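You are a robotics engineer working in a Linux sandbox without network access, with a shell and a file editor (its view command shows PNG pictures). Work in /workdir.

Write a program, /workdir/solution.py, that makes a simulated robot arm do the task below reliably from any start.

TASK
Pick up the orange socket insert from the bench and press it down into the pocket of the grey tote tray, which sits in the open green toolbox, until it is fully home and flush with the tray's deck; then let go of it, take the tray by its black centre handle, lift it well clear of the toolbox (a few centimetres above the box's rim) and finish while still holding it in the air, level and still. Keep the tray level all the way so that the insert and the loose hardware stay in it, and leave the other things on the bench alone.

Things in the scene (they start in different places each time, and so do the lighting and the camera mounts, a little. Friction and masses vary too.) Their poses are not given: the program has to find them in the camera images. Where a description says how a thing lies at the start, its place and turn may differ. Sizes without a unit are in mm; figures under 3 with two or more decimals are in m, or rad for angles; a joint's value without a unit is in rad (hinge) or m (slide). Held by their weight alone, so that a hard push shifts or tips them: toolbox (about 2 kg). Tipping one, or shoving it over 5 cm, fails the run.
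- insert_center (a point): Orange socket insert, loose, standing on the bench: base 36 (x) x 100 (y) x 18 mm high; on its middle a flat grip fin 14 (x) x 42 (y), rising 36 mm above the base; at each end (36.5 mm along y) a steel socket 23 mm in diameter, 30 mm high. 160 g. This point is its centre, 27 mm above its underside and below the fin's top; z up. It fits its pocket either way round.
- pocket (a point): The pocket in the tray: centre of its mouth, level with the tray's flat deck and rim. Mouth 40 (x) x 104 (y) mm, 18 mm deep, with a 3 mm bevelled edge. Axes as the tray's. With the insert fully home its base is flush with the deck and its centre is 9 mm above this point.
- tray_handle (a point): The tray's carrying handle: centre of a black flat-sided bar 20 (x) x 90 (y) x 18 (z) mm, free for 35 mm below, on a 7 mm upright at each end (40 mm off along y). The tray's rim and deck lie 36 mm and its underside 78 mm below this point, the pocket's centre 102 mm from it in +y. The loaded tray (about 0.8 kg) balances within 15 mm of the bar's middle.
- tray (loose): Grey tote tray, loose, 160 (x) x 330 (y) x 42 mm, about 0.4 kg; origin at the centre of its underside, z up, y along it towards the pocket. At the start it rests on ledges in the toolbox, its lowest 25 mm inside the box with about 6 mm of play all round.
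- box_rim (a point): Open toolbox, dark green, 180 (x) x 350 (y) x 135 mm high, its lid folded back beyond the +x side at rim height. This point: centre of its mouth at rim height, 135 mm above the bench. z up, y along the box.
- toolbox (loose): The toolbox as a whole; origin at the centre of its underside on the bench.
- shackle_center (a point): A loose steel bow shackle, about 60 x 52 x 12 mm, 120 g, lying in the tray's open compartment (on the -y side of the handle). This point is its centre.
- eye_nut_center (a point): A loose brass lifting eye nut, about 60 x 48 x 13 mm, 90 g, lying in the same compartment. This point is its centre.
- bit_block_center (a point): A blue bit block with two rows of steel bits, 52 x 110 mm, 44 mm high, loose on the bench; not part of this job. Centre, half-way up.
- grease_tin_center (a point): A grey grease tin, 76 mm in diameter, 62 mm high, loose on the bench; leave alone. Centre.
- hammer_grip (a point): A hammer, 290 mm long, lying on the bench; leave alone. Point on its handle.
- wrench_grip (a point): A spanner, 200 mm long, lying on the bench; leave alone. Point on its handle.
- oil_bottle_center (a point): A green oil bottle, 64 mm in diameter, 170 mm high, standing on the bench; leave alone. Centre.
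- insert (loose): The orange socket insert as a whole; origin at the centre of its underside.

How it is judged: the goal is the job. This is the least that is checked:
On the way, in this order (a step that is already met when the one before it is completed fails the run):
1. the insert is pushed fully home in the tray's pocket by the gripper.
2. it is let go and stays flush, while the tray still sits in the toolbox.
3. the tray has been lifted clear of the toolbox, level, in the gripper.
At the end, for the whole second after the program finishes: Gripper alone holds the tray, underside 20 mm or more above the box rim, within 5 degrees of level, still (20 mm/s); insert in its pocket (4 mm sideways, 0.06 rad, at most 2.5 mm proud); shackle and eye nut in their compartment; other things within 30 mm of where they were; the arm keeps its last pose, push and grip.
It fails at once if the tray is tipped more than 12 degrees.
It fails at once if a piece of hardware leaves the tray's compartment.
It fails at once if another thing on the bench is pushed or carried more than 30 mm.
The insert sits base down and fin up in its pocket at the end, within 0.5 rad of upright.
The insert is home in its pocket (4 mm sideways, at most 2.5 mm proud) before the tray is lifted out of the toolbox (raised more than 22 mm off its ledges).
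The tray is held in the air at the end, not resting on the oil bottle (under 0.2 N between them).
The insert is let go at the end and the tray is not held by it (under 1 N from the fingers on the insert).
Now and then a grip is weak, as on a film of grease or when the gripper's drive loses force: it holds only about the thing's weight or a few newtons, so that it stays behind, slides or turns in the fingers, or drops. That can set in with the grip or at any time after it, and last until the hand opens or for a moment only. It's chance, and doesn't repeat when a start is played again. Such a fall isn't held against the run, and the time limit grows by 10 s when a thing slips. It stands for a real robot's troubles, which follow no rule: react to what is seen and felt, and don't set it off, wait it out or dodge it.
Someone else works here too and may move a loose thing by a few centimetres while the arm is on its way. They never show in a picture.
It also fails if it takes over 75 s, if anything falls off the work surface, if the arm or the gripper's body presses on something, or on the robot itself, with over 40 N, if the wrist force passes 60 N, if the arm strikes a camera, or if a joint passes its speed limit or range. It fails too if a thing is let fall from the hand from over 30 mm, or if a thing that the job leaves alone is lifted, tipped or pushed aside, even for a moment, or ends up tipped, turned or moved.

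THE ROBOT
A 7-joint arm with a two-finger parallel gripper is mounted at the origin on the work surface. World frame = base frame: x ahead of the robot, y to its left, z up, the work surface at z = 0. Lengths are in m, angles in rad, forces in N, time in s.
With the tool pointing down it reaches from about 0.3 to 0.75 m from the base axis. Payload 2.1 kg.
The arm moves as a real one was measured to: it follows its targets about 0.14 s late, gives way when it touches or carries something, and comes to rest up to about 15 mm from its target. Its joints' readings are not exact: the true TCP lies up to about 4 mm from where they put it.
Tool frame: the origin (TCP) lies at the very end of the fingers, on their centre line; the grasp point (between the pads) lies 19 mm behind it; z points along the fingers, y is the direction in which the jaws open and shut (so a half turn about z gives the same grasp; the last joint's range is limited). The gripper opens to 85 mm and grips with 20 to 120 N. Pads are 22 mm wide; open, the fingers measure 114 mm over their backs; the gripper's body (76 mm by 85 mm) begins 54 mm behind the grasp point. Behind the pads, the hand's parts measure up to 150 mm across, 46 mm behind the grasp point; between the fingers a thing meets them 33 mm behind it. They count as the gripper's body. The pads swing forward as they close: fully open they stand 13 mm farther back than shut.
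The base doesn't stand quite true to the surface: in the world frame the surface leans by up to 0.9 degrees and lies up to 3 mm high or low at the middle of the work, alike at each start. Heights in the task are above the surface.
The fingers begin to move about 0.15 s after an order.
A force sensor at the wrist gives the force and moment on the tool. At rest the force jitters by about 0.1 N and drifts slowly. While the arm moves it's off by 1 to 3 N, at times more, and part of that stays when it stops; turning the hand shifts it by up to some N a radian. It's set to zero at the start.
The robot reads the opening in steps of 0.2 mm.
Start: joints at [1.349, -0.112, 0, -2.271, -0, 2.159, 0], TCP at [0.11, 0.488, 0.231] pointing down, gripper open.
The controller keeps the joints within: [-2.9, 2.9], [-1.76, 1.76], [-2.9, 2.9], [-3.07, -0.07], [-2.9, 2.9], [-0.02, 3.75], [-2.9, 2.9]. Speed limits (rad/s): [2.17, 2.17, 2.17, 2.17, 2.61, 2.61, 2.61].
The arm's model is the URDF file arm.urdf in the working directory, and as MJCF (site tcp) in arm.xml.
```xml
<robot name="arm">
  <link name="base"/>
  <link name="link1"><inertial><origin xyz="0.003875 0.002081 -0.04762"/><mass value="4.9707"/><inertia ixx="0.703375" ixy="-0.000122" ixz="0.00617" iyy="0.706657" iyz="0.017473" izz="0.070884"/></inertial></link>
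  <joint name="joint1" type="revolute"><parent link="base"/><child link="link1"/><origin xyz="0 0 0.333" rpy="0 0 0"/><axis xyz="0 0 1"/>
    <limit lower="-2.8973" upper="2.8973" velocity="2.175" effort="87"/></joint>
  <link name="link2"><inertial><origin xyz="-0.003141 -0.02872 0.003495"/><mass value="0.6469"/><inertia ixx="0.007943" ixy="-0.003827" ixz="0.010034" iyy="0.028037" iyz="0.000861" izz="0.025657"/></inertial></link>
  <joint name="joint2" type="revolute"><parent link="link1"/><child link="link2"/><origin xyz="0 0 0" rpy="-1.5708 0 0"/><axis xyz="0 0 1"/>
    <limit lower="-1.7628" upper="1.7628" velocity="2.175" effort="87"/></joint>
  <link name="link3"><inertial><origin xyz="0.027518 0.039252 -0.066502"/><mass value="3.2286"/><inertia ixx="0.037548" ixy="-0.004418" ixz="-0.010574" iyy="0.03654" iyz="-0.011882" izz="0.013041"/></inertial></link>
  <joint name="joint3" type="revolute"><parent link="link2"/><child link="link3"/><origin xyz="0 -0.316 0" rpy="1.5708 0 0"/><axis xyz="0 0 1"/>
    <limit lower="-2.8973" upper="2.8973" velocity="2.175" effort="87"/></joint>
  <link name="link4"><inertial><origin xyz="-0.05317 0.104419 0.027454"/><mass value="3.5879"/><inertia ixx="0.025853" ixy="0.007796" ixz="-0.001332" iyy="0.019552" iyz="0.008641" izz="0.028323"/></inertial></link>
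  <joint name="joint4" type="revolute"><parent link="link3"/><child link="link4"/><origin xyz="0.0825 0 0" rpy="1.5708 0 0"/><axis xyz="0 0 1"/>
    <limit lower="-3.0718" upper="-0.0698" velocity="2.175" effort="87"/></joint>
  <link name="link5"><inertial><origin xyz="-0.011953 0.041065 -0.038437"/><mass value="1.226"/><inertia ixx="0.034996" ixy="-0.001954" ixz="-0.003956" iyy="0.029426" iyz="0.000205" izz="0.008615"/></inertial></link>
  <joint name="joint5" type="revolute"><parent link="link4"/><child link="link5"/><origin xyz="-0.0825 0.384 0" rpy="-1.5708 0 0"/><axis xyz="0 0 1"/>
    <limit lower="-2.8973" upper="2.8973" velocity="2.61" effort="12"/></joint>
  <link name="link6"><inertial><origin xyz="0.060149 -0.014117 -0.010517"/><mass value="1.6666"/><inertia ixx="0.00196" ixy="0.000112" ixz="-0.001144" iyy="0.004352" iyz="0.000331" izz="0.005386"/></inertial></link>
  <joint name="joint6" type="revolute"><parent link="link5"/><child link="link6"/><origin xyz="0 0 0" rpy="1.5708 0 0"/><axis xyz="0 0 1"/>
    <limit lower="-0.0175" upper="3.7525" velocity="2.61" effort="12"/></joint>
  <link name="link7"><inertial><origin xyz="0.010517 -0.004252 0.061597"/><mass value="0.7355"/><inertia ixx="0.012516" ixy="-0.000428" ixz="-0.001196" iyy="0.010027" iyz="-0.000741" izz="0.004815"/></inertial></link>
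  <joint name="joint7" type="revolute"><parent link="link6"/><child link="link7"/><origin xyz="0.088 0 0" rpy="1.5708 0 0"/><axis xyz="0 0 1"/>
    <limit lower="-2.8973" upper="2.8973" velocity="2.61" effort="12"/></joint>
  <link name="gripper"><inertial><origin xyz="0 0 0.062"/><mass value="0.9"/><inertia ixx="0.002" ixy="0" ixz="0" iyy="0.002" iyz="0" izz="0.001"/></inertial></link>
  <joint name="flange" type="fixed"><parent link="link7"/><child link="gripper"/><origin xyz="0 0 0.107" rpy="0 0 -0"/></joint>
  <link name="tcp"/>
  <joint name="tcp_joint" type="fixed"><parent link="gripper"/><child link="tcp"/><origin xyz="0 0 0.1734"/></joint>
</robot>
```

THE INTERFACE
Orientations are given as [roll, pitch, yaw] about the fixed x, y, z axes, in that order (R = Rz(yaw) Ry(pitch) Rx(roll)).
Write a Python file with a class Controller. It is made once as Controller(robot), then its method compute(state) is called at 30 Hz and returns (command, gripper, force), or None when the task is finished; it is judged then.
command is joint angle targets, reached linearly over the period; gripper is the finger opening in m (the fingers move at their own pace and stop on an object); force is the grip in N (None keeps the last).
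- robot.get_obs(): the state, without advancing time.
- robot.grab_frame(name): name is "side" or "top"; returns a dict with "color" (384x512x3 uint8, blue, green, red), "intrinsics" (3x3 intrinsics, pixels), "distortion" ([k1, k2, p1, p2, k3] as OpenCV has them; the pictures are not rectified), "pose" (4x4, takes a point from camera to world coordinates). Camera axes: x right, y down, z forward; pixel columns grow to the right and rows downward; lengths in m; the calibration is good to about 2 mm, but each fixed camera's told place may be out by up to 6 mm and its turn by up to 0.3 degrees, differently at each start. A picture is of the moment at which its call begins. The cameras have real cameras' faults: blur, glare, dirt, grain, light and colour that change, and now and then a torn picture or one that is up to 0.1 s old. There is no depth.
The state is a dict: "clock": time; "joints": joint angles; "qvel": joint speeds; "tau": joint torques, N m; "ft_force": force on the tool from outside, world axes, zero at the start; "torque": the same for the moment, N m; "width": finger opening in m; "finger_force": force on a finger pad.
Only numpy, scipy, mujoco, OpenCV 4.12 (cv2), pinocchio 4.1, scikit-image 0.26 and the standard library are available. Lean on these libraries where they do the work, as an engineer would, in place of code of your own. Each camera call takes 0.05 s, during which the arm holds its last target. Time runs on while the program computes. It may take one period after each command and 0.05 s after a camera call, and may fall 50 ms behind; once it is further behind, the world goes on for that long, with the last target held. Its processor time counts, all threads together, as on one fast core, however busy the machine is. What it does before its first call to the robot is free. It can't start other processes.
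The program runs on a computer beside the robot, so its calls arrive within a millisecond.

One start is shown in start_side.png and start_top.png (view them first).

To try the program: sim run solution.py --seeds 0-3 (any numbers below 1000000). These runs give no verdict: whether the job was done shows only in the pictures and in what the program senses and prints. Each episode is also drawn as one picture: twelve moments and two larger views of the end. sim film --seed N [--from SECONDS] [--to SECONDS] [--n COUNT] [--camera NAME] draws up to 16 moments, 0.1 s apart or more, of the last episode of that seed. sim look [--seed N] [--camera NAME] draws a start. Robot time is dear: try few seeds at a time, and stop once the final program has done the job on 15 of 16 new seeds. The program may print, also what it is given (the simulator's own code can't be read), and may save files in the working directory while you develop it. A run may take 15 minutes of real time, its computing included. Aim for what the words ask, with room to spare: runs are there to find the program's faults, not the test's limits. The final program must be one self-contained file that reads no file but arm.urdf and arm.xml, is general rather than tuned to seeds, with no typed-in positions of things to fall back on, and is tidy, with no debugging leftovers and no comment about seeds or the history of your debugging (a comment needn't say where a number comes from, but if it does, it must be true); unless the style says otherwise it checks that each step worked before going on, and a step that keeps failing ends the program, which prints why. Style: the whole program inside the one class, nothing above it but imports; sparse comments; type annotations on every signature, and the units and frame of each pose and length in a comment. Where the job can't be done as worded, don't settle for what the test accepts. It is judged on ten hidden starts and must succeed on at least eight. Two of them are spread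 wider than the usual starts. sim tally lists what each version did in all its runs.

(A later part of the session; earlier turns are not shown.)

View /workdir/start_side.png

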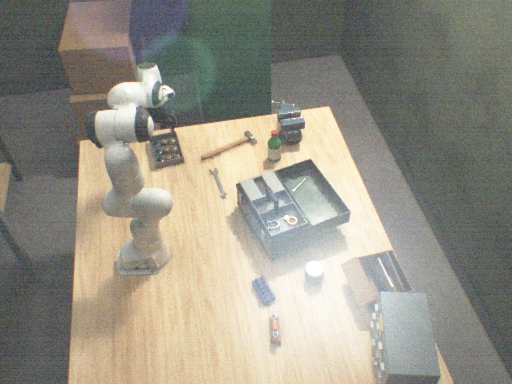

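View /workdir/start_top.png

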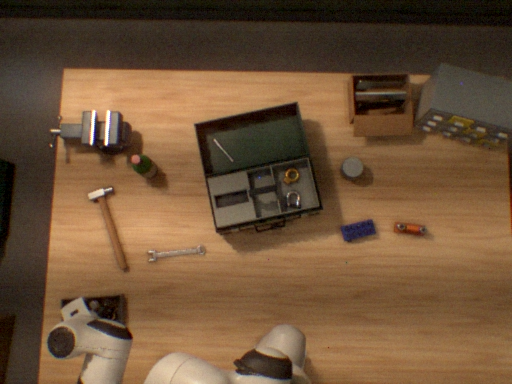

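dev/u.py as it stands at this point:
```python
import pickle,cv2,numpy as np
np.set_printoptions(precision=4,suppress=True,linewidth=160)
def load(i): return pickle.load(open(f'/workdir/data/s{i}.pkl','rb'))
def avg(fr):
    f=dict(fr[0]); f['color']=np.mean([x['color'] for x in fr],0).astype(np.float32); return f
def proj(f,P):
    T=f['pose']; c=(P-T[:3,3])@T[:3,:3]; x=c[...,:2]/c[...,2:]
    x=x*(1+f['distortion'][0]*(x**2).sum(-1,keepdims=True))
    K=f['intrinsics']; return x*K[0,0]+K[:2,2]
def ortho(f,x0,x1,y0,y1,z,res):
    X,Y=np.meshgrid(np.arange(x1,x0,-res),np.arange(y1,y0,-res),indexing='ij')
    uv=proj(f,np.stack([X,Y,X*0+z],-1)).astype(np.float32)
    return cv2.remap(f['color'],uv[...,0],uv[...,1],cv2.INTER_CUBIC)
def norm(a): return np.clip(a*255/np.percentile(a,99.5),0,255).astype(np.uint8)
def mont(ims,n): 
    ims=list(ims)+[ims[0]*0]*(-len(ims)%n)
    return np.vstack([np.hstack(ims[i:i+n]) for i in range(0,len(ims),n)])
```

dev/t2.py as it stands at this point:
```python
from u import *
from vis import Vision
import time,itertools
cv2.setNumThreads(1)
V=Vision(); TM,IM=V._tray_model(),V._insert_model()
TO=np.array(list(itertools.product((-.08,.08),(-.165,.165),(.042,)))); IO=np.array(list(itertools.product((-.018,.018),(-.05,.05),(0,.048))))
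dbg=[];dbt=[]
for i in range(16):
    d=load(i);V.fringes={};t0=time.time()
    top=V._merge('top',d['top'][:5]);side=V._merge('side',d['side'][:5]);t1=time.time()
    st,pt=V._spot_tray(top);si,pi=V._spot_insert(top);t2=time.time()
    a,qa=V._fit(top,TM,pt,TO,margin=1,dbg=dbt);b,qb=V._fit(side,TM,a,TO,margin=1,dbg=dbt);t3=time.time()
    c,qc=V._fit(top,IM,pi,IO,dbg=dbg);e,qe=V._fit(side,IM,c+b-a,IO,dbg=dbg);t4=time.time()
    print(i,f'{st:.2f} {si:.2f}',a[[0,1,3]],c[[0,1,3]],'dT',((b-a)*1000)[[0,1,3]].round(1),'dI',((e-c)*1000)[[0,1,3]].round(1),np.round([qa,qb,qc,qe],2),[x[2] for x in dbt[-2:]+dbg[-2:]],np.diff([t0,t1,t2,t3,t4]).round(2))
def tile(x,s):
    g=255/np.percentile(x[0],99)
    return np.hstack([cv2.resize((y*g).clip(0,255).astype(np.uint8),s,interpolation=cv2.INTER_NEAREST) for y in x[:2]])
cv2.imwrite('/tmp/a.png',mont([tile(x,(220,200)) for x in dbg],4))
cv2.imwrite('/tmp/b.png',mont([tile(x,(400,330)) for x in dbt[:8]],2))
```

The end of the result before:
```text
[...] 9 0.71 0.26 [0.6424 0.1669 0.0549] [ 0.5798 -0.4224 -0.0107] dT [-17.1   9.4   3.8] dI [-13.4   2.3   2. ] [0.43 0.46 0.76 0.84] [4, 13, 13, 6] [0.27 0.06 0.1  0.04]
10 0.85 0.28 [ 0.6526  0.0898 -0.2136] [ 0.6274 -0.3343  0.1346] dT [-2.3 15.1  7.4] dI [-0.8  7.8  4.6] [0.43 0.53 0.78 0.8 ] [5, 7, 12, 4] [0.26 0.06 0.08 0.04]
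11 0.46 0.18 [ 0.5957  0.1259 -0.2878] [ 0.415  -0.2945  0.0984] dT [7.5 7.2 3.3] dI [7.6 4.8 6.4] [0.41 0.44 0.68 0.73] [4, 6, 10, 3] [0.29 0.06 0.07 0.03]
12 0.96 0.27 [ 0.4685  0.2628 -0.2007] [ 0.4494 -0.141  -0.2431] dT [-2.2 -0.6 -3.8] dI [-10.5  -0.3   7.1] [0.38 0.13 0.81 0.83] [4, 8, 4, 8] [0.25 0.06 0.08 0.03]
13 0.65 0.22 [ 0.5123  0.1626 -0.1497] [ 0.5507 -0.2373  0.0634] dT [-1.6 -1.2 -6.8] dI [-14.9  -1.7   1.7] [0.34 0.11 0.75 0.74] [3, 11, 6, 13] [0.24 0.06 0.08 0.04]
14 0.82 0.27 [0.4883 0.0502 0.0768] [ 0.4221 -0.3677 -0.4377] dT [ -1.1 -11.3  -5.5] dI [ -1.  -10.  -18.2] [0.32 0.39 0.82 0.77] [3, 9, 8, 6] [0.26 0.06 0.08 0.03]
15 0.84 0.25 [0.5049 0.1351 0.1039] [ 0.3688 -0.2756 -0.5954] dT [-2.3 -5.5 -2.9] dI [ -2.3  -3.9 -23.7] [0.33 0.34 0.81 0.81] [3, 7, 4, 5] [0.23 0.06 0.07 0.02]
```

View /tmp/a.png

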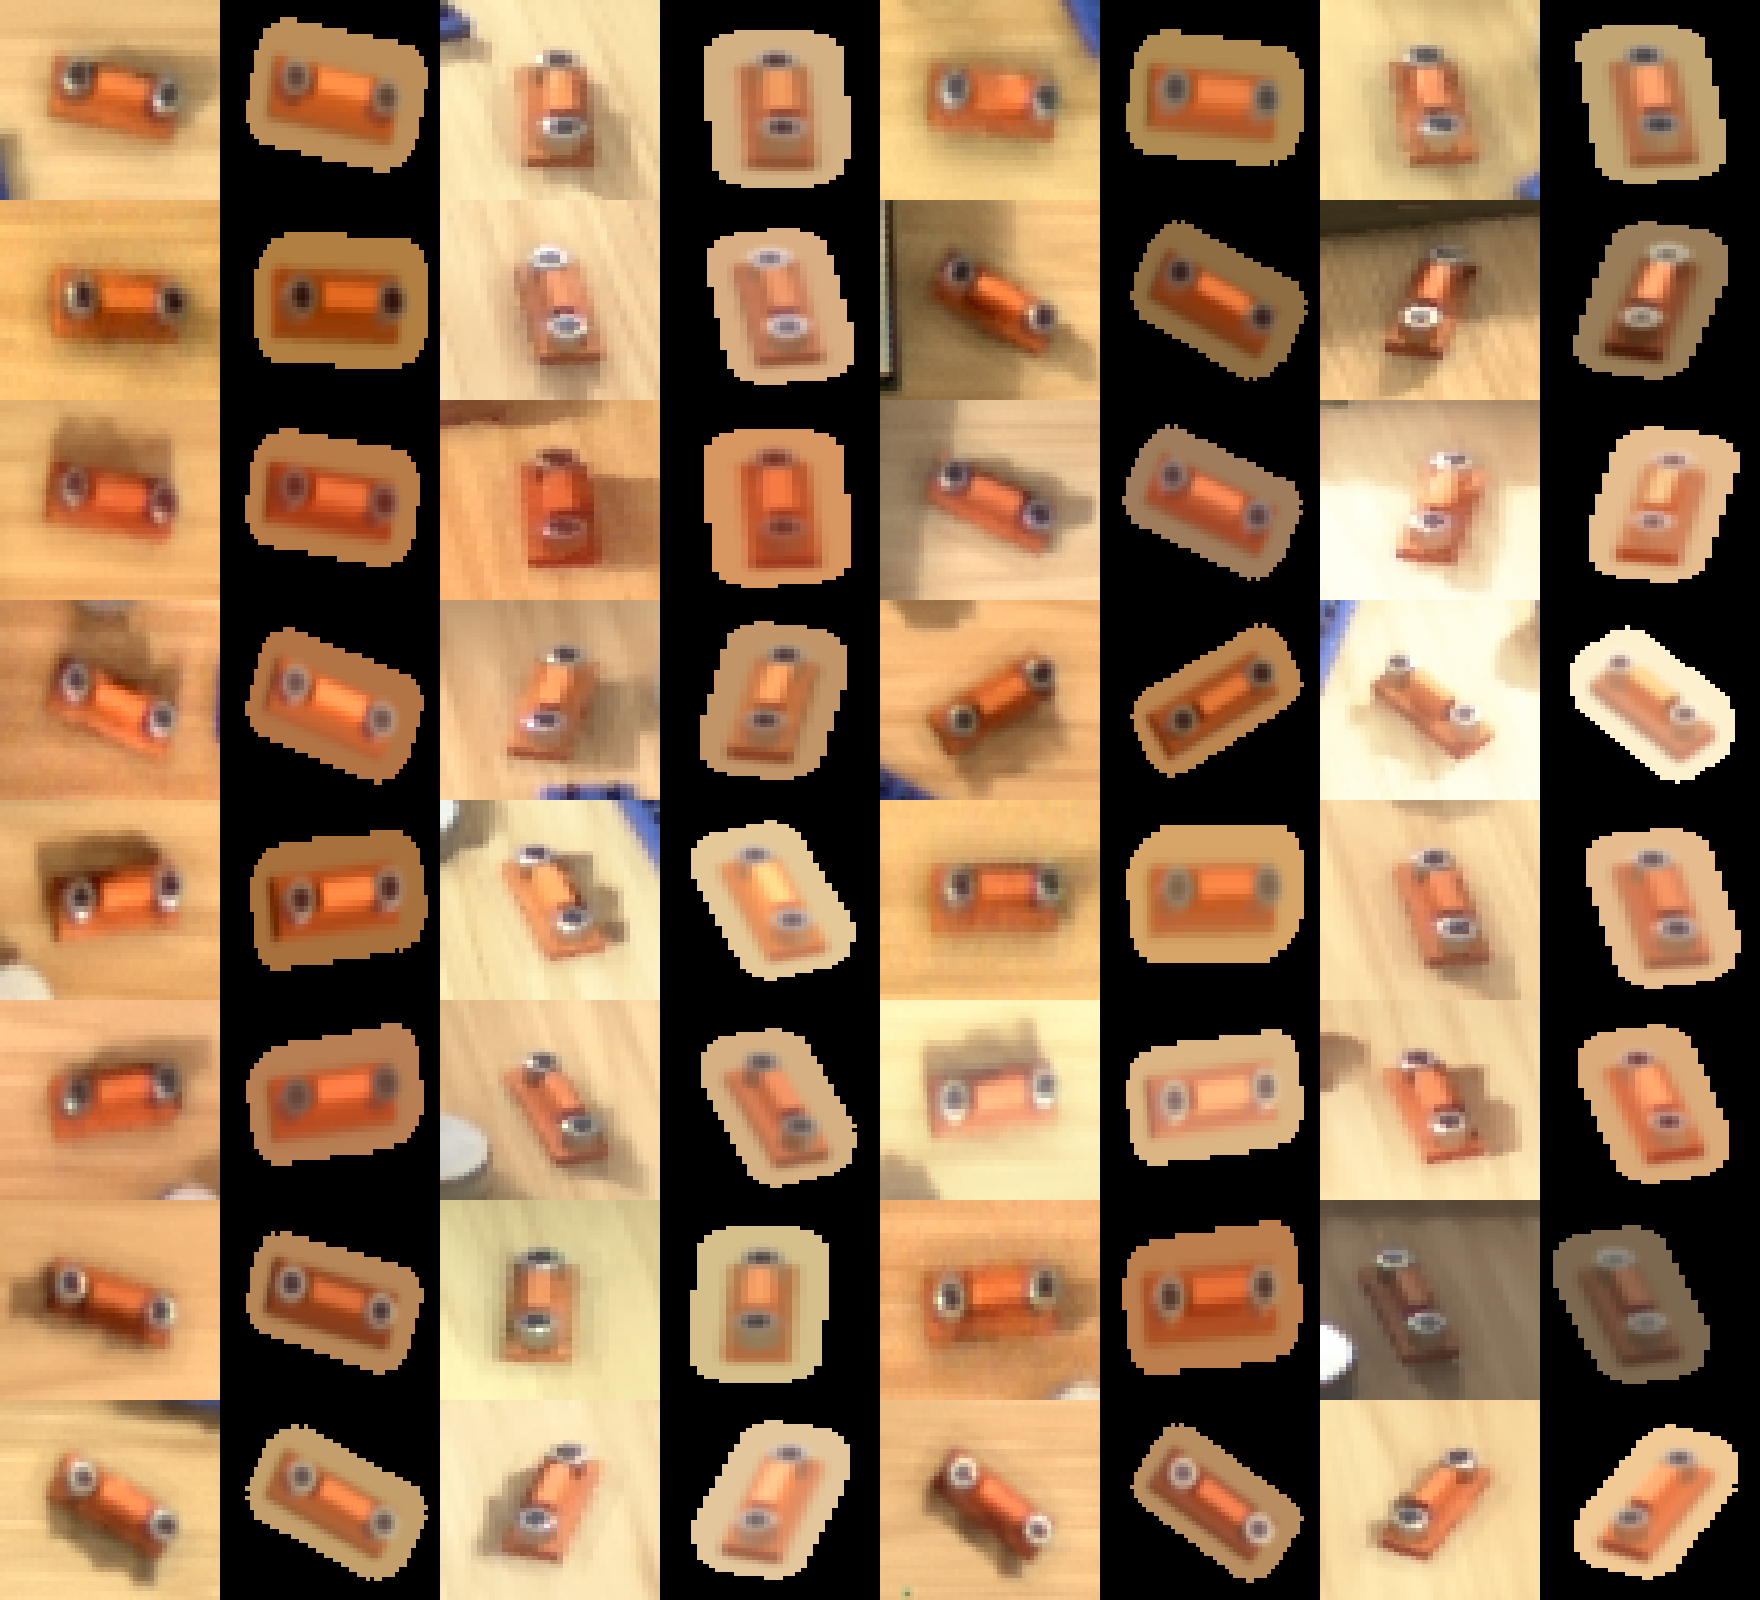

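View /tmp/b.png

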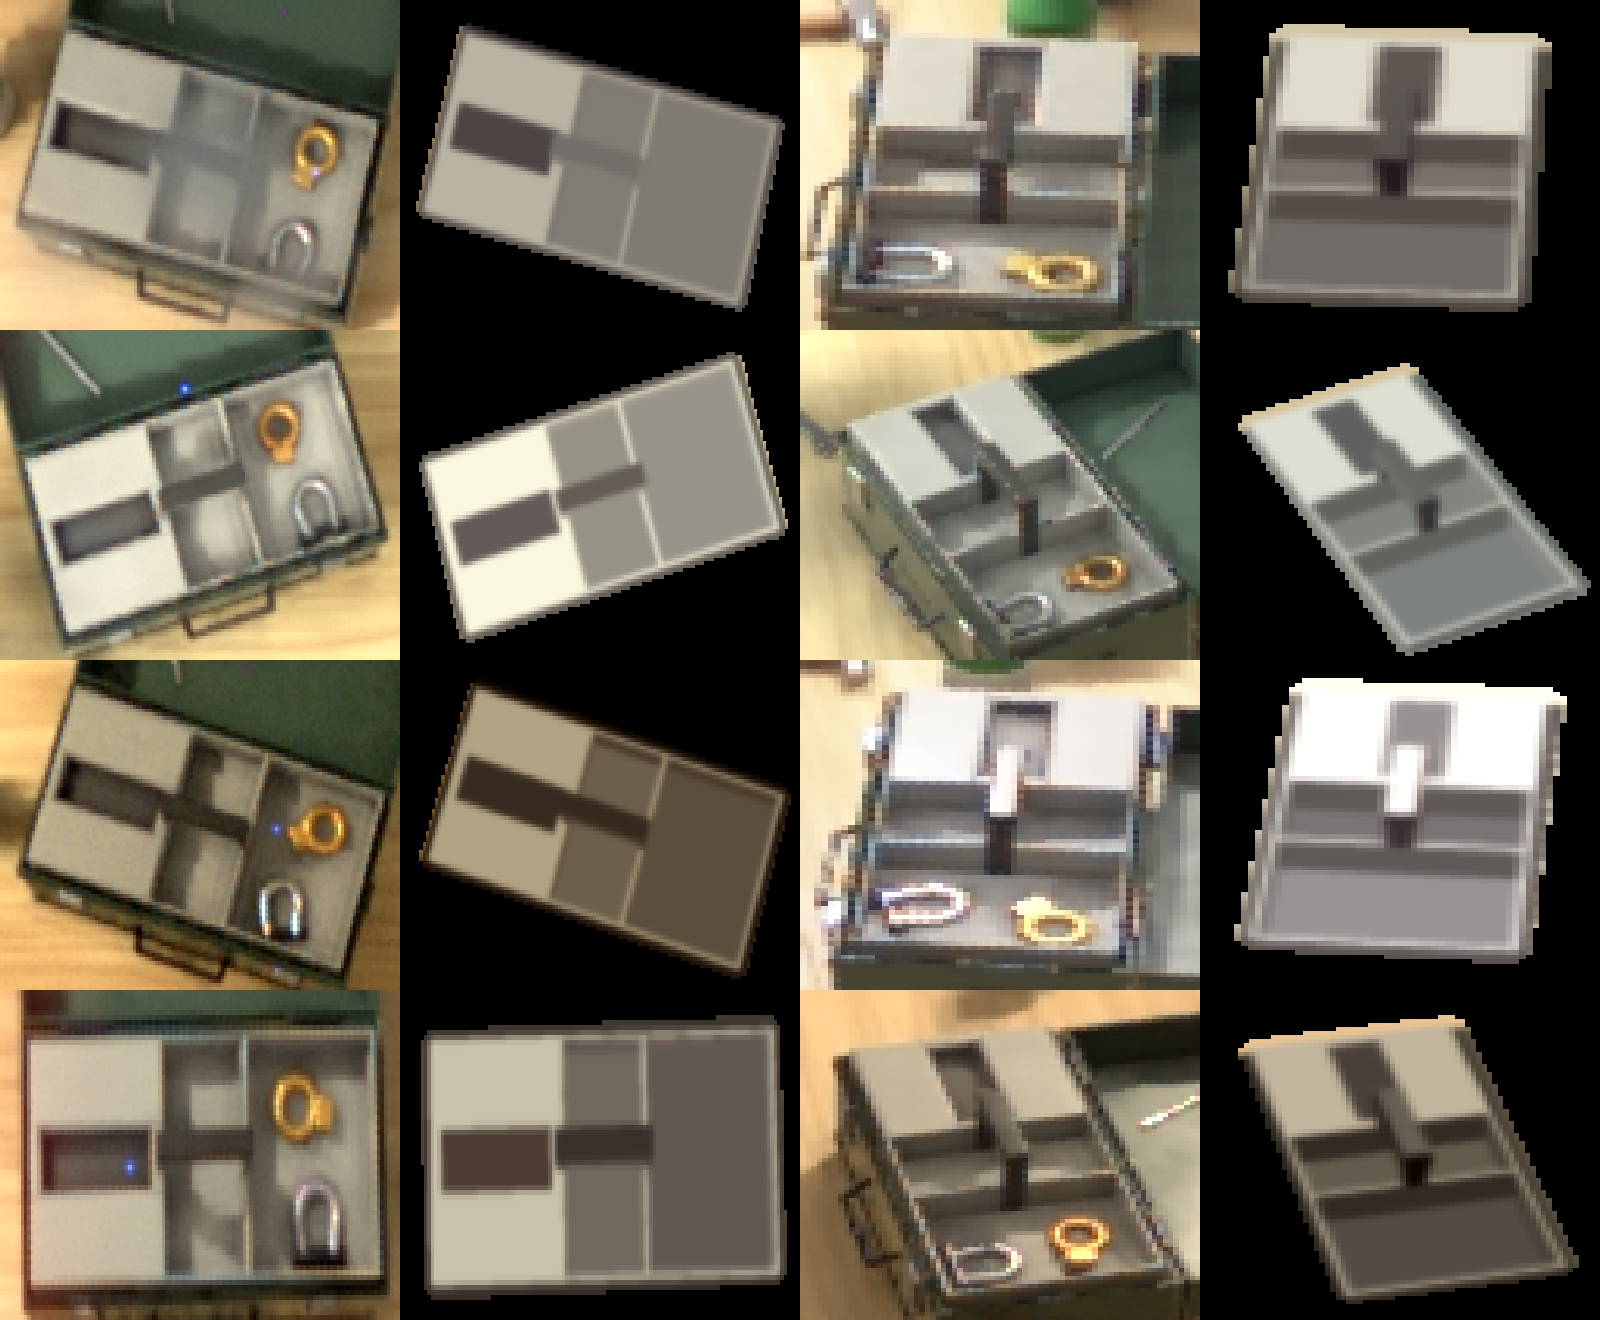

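```bash
cd /workdir/dev; cat vis.py > probe.py; cat >> probe.py <<'E'

import mujoco,pickle,itertools
from scipy.spatial.transform import Rotation
class Controller(Vision):
    def __init__(s,robot):
        cv2.setNumThreads(1)
        s.m=mujoco.MjModel.from_xml_path('arm.xml');s.d=mujoco.MjData(s.m);s.r=robot;s.fringes={};s.log=[];s.views={}
        s.g=s.run();s.w=.085;s.f=40;s.tag=''
    def fk(s,q):
        s.d.qpos[:]=q;mujoco.mj_kinematics(s.m,s.d);mujoco.mj_comPos(s.m,s.d)
        return s.d.site_xpos[0].copy(),s.d.site_xmat[0].reshape(3,3).copy()
    def ik(s,p,q):
        R=s._turn(p[3])@np.diag([1,-1,-1]);q=q.copy()
        for _ in range(3):
            x,r=s.fk(q);J=np.zeros((6,7));mujoco.mj_jacSite(s.m,s.d,J[:3],J[3:],0);J[:,2]=0
            q+=np.linalg.lstsq(J,np.r_[p[:3]-x,Rotation.from_matrix(R@r.T).as_rotvec()],rcond=None)[0]
        return q
    def compute(s,st):
        s.st=st
        try: next(s.g)
        except StopIteration:
            pickle.dump((s.log,s.views),open('data/probe.pkl','wb'));return None
        s.q=s.ik(s.p,s.q);x,R=s.fk(st['joints'])
        s.log.append(dict(st,q=s.q.copy(),p=s.p.copy(),x=x,R=R,tag=s.tag));return s.q,s.w,s.f
    def move(s,p,T,hold=0,lin=False):
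        a=s.p.copy();n=int(T*30)
        for i in range(1,n+1):
            u=i/n;s.p=a+(np.array(p)-a)*(u if lin else u**3*(10-15*u+6*u*u));yield
        for i in range(int(hold*30)):yield
    def look(s,n,k):
        fr=[s.r.grab_frame(n) for _ in range(5)];s.views[k]=fr;return s._merge(n,fr)
    def err(s): return np.r_[s.p[:3]-s.fk(s.st['joints'])[0],0]
    def run(s):
        s.q=s.st['joints'].copy();x,R=s.fk(s.q);s.p=np.r_[x,np.arctan2(R[1,0],R[0,0])]
        top=s.look('top','t0');s.look('side','s0');T=s._spot_tray(top)[1];I=s._spot_insert(top)[1]
        IO=np.array(list(itertools.product((-.018,.018),(-.05,.05),(0,.048))))
        I=s._fit(top,s._insert_model(),I,IO)[0];print(T,I)
        yield
        yield from s.move([.3,.35,.32,0.3],1.5)
        y=I[3]-np.pi/2;s.w=.05
        yield from s.move([I[0],I[1],.3,y],2.5)
        yield from s.move([I[0],I[1],.12,y],1.2,1)
        s.look('top','t1');s.look('side','s1');s.tag='steps'
        c=s.p.copy()
        for ax in range(3):
            e=np.eye(4)[ax]
            yield from s.move(c+e*.015,1,.3,True);yield from s.move(c,1,.3,True)
        s.tag='down';g=np.array([I[0],I[1],.03,y]);b=s.err()
        yield from s.move(g+b,1.5,.5);print(s.err(),b)
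        s.look('side','s2');s.tag='close';s.w=0;s.f=60
        yield from s.move(s.p,.1,1.2)
        s.tag='press';c=s.p.copy()
        while s.st['ft_force'][2]<15 and s.p[2]>c[2]-.03:
            s.p[2]-=.0003;yield
        yield from s.move(s.p,.1,.5)
        s.tag='lift'
        yield from s.move([I[0],I[1],.27,y],2,.7)
        s.look('top','t3');s.look('side','s3')
        P=s._place(T,[-.045,.102,0]);y=T[3]-np.pi/2
        yield from s.move([P[0],P[1],.27,y],2)
        yield from s.move([P[0],P[1],.2,y],1,.5)
        s.tag='deck';f=s.st['ft_force'][2]
        while s.st['ft_force'][2]<f+6 and s.p[2]>.15:
            s.p[2]-=.0005;yield
        yield from s.move(s.p,.1,.7)
        s.look('top','t4');s.look('side','s4')
        yield
E
cd ..; sim run dev/probe.py --seeds 3; python -c "import matplotlib; print(matplotlib.__version__)"
```

```text
seed 3: ran (32.1 s, 0.25 s of it while the program computed)
  peaks (forces smoothed over 0.04 s; joint_speed as a share of its limit): {'wrist_N': 22.21, 'joint_speed': 0.52}; upsets: ['insert was moved 25 mm at 5.1 s']
  printed:
    [0.566      0.022      0.11       0.00840735] [ 0.56592636 -0.25110673  0.         -0.44750348]
    [-0.00027332 -0.00356155 -0.01772554  0.        ] [-0.00053374 -0.00243779  0.0004796   0.        ]
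seed 3 drawn, picture: /workdir/pics/film_17_3.png
1 run
Traceback (most recent call last):
  File "<string>", line 1, in <module>
    import matplotlib; print(matplotlib.__version__)
    ^^^^^^^^^^^^^^^^^
ModuleNotFoundError: No module named 'matplotlib'
```

View /workdir/pics/film_17_3.png

```bash
cd /workdir/dev; cat >> u.py <<'E'
def plot(t,panels,fn,W=1800,H=210):
    out=[];cols=[(0,0,255),(0,160,0),(255,0,0),(0,0,0),(200,0,200),(0,160,200),(160,160,0)]
    for name,Y in panels:
        Y=np.array(Y,float).reshape(len(t),-1);im=np.full((H,W,3),255,np.uint8);lo,hi=Y.min(),Y.max()+1e-9
        X=(t-t[0])/(t[-1]-t[0])*(W-70)+60;fy=lambda y:(H-15-(y-lo)/(hi-lo)*(H-30))
        for s in range(int(t[0])+1,int(t[-1])+1):
            x=int((s-t[0])/(t[-1]-t[0])*(W-70)+60);cv2.line(im,(x,0),(x,H),(230,)*3);cv2.putText(im,str(s),(x,H-2),0,.4,(0,0,0))
        for v in np.linspace(lo,hi,5): cv2.putText(im,f'{v:.3g}',(0,int(fy(v))),0,.42,(0,0,0))
        cv2.line(im,(60,int(fy(0))),(W,int(fy(0))),(180,)*3)
        for k in range(Y.shape[1]): cv2.polylines(im,[np.c_[X,fy(Y[:,k])].astype(np.int32)],False,cols[k],1,cv2.LINE_AA)
        cv2.putText(im,name,(70,14),0,.5,(0,0,0));out.append(im)
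    cv2.imwrite(fn,np.vstack(out))
E
python -c "
from u import *
L,V=pickle.load(open('../data/probe.pkl','rb'));g=lambda k:np.array([l[k] for l in L]);t=g('clock')
plot(t,[('x',g('x')),('p-x mm',((g('p')[:,:3]-g('x'))*1e3).clip(-20,20)),('dq mrad',((g('q')-g('joints'))*1e3).clip(-20,20)),('F',g('ft_force')),('M',g('torque')),('w',g('width')),('ff',g('finger_force')),('tilt',g('R')[:,:2,2]*1e3)],'/tmp/a.png')
m=g('tag')=='steps'
plot(t[m],[('xyz'[k],np.c_[g('p')[m,k],g('x')[m,k]]*1e3) for k in range(3)]+[('F',g('ft_force')[m])],'/tmp/b.png')
"
```

View /tmp/a.png

View /tmp/b.png

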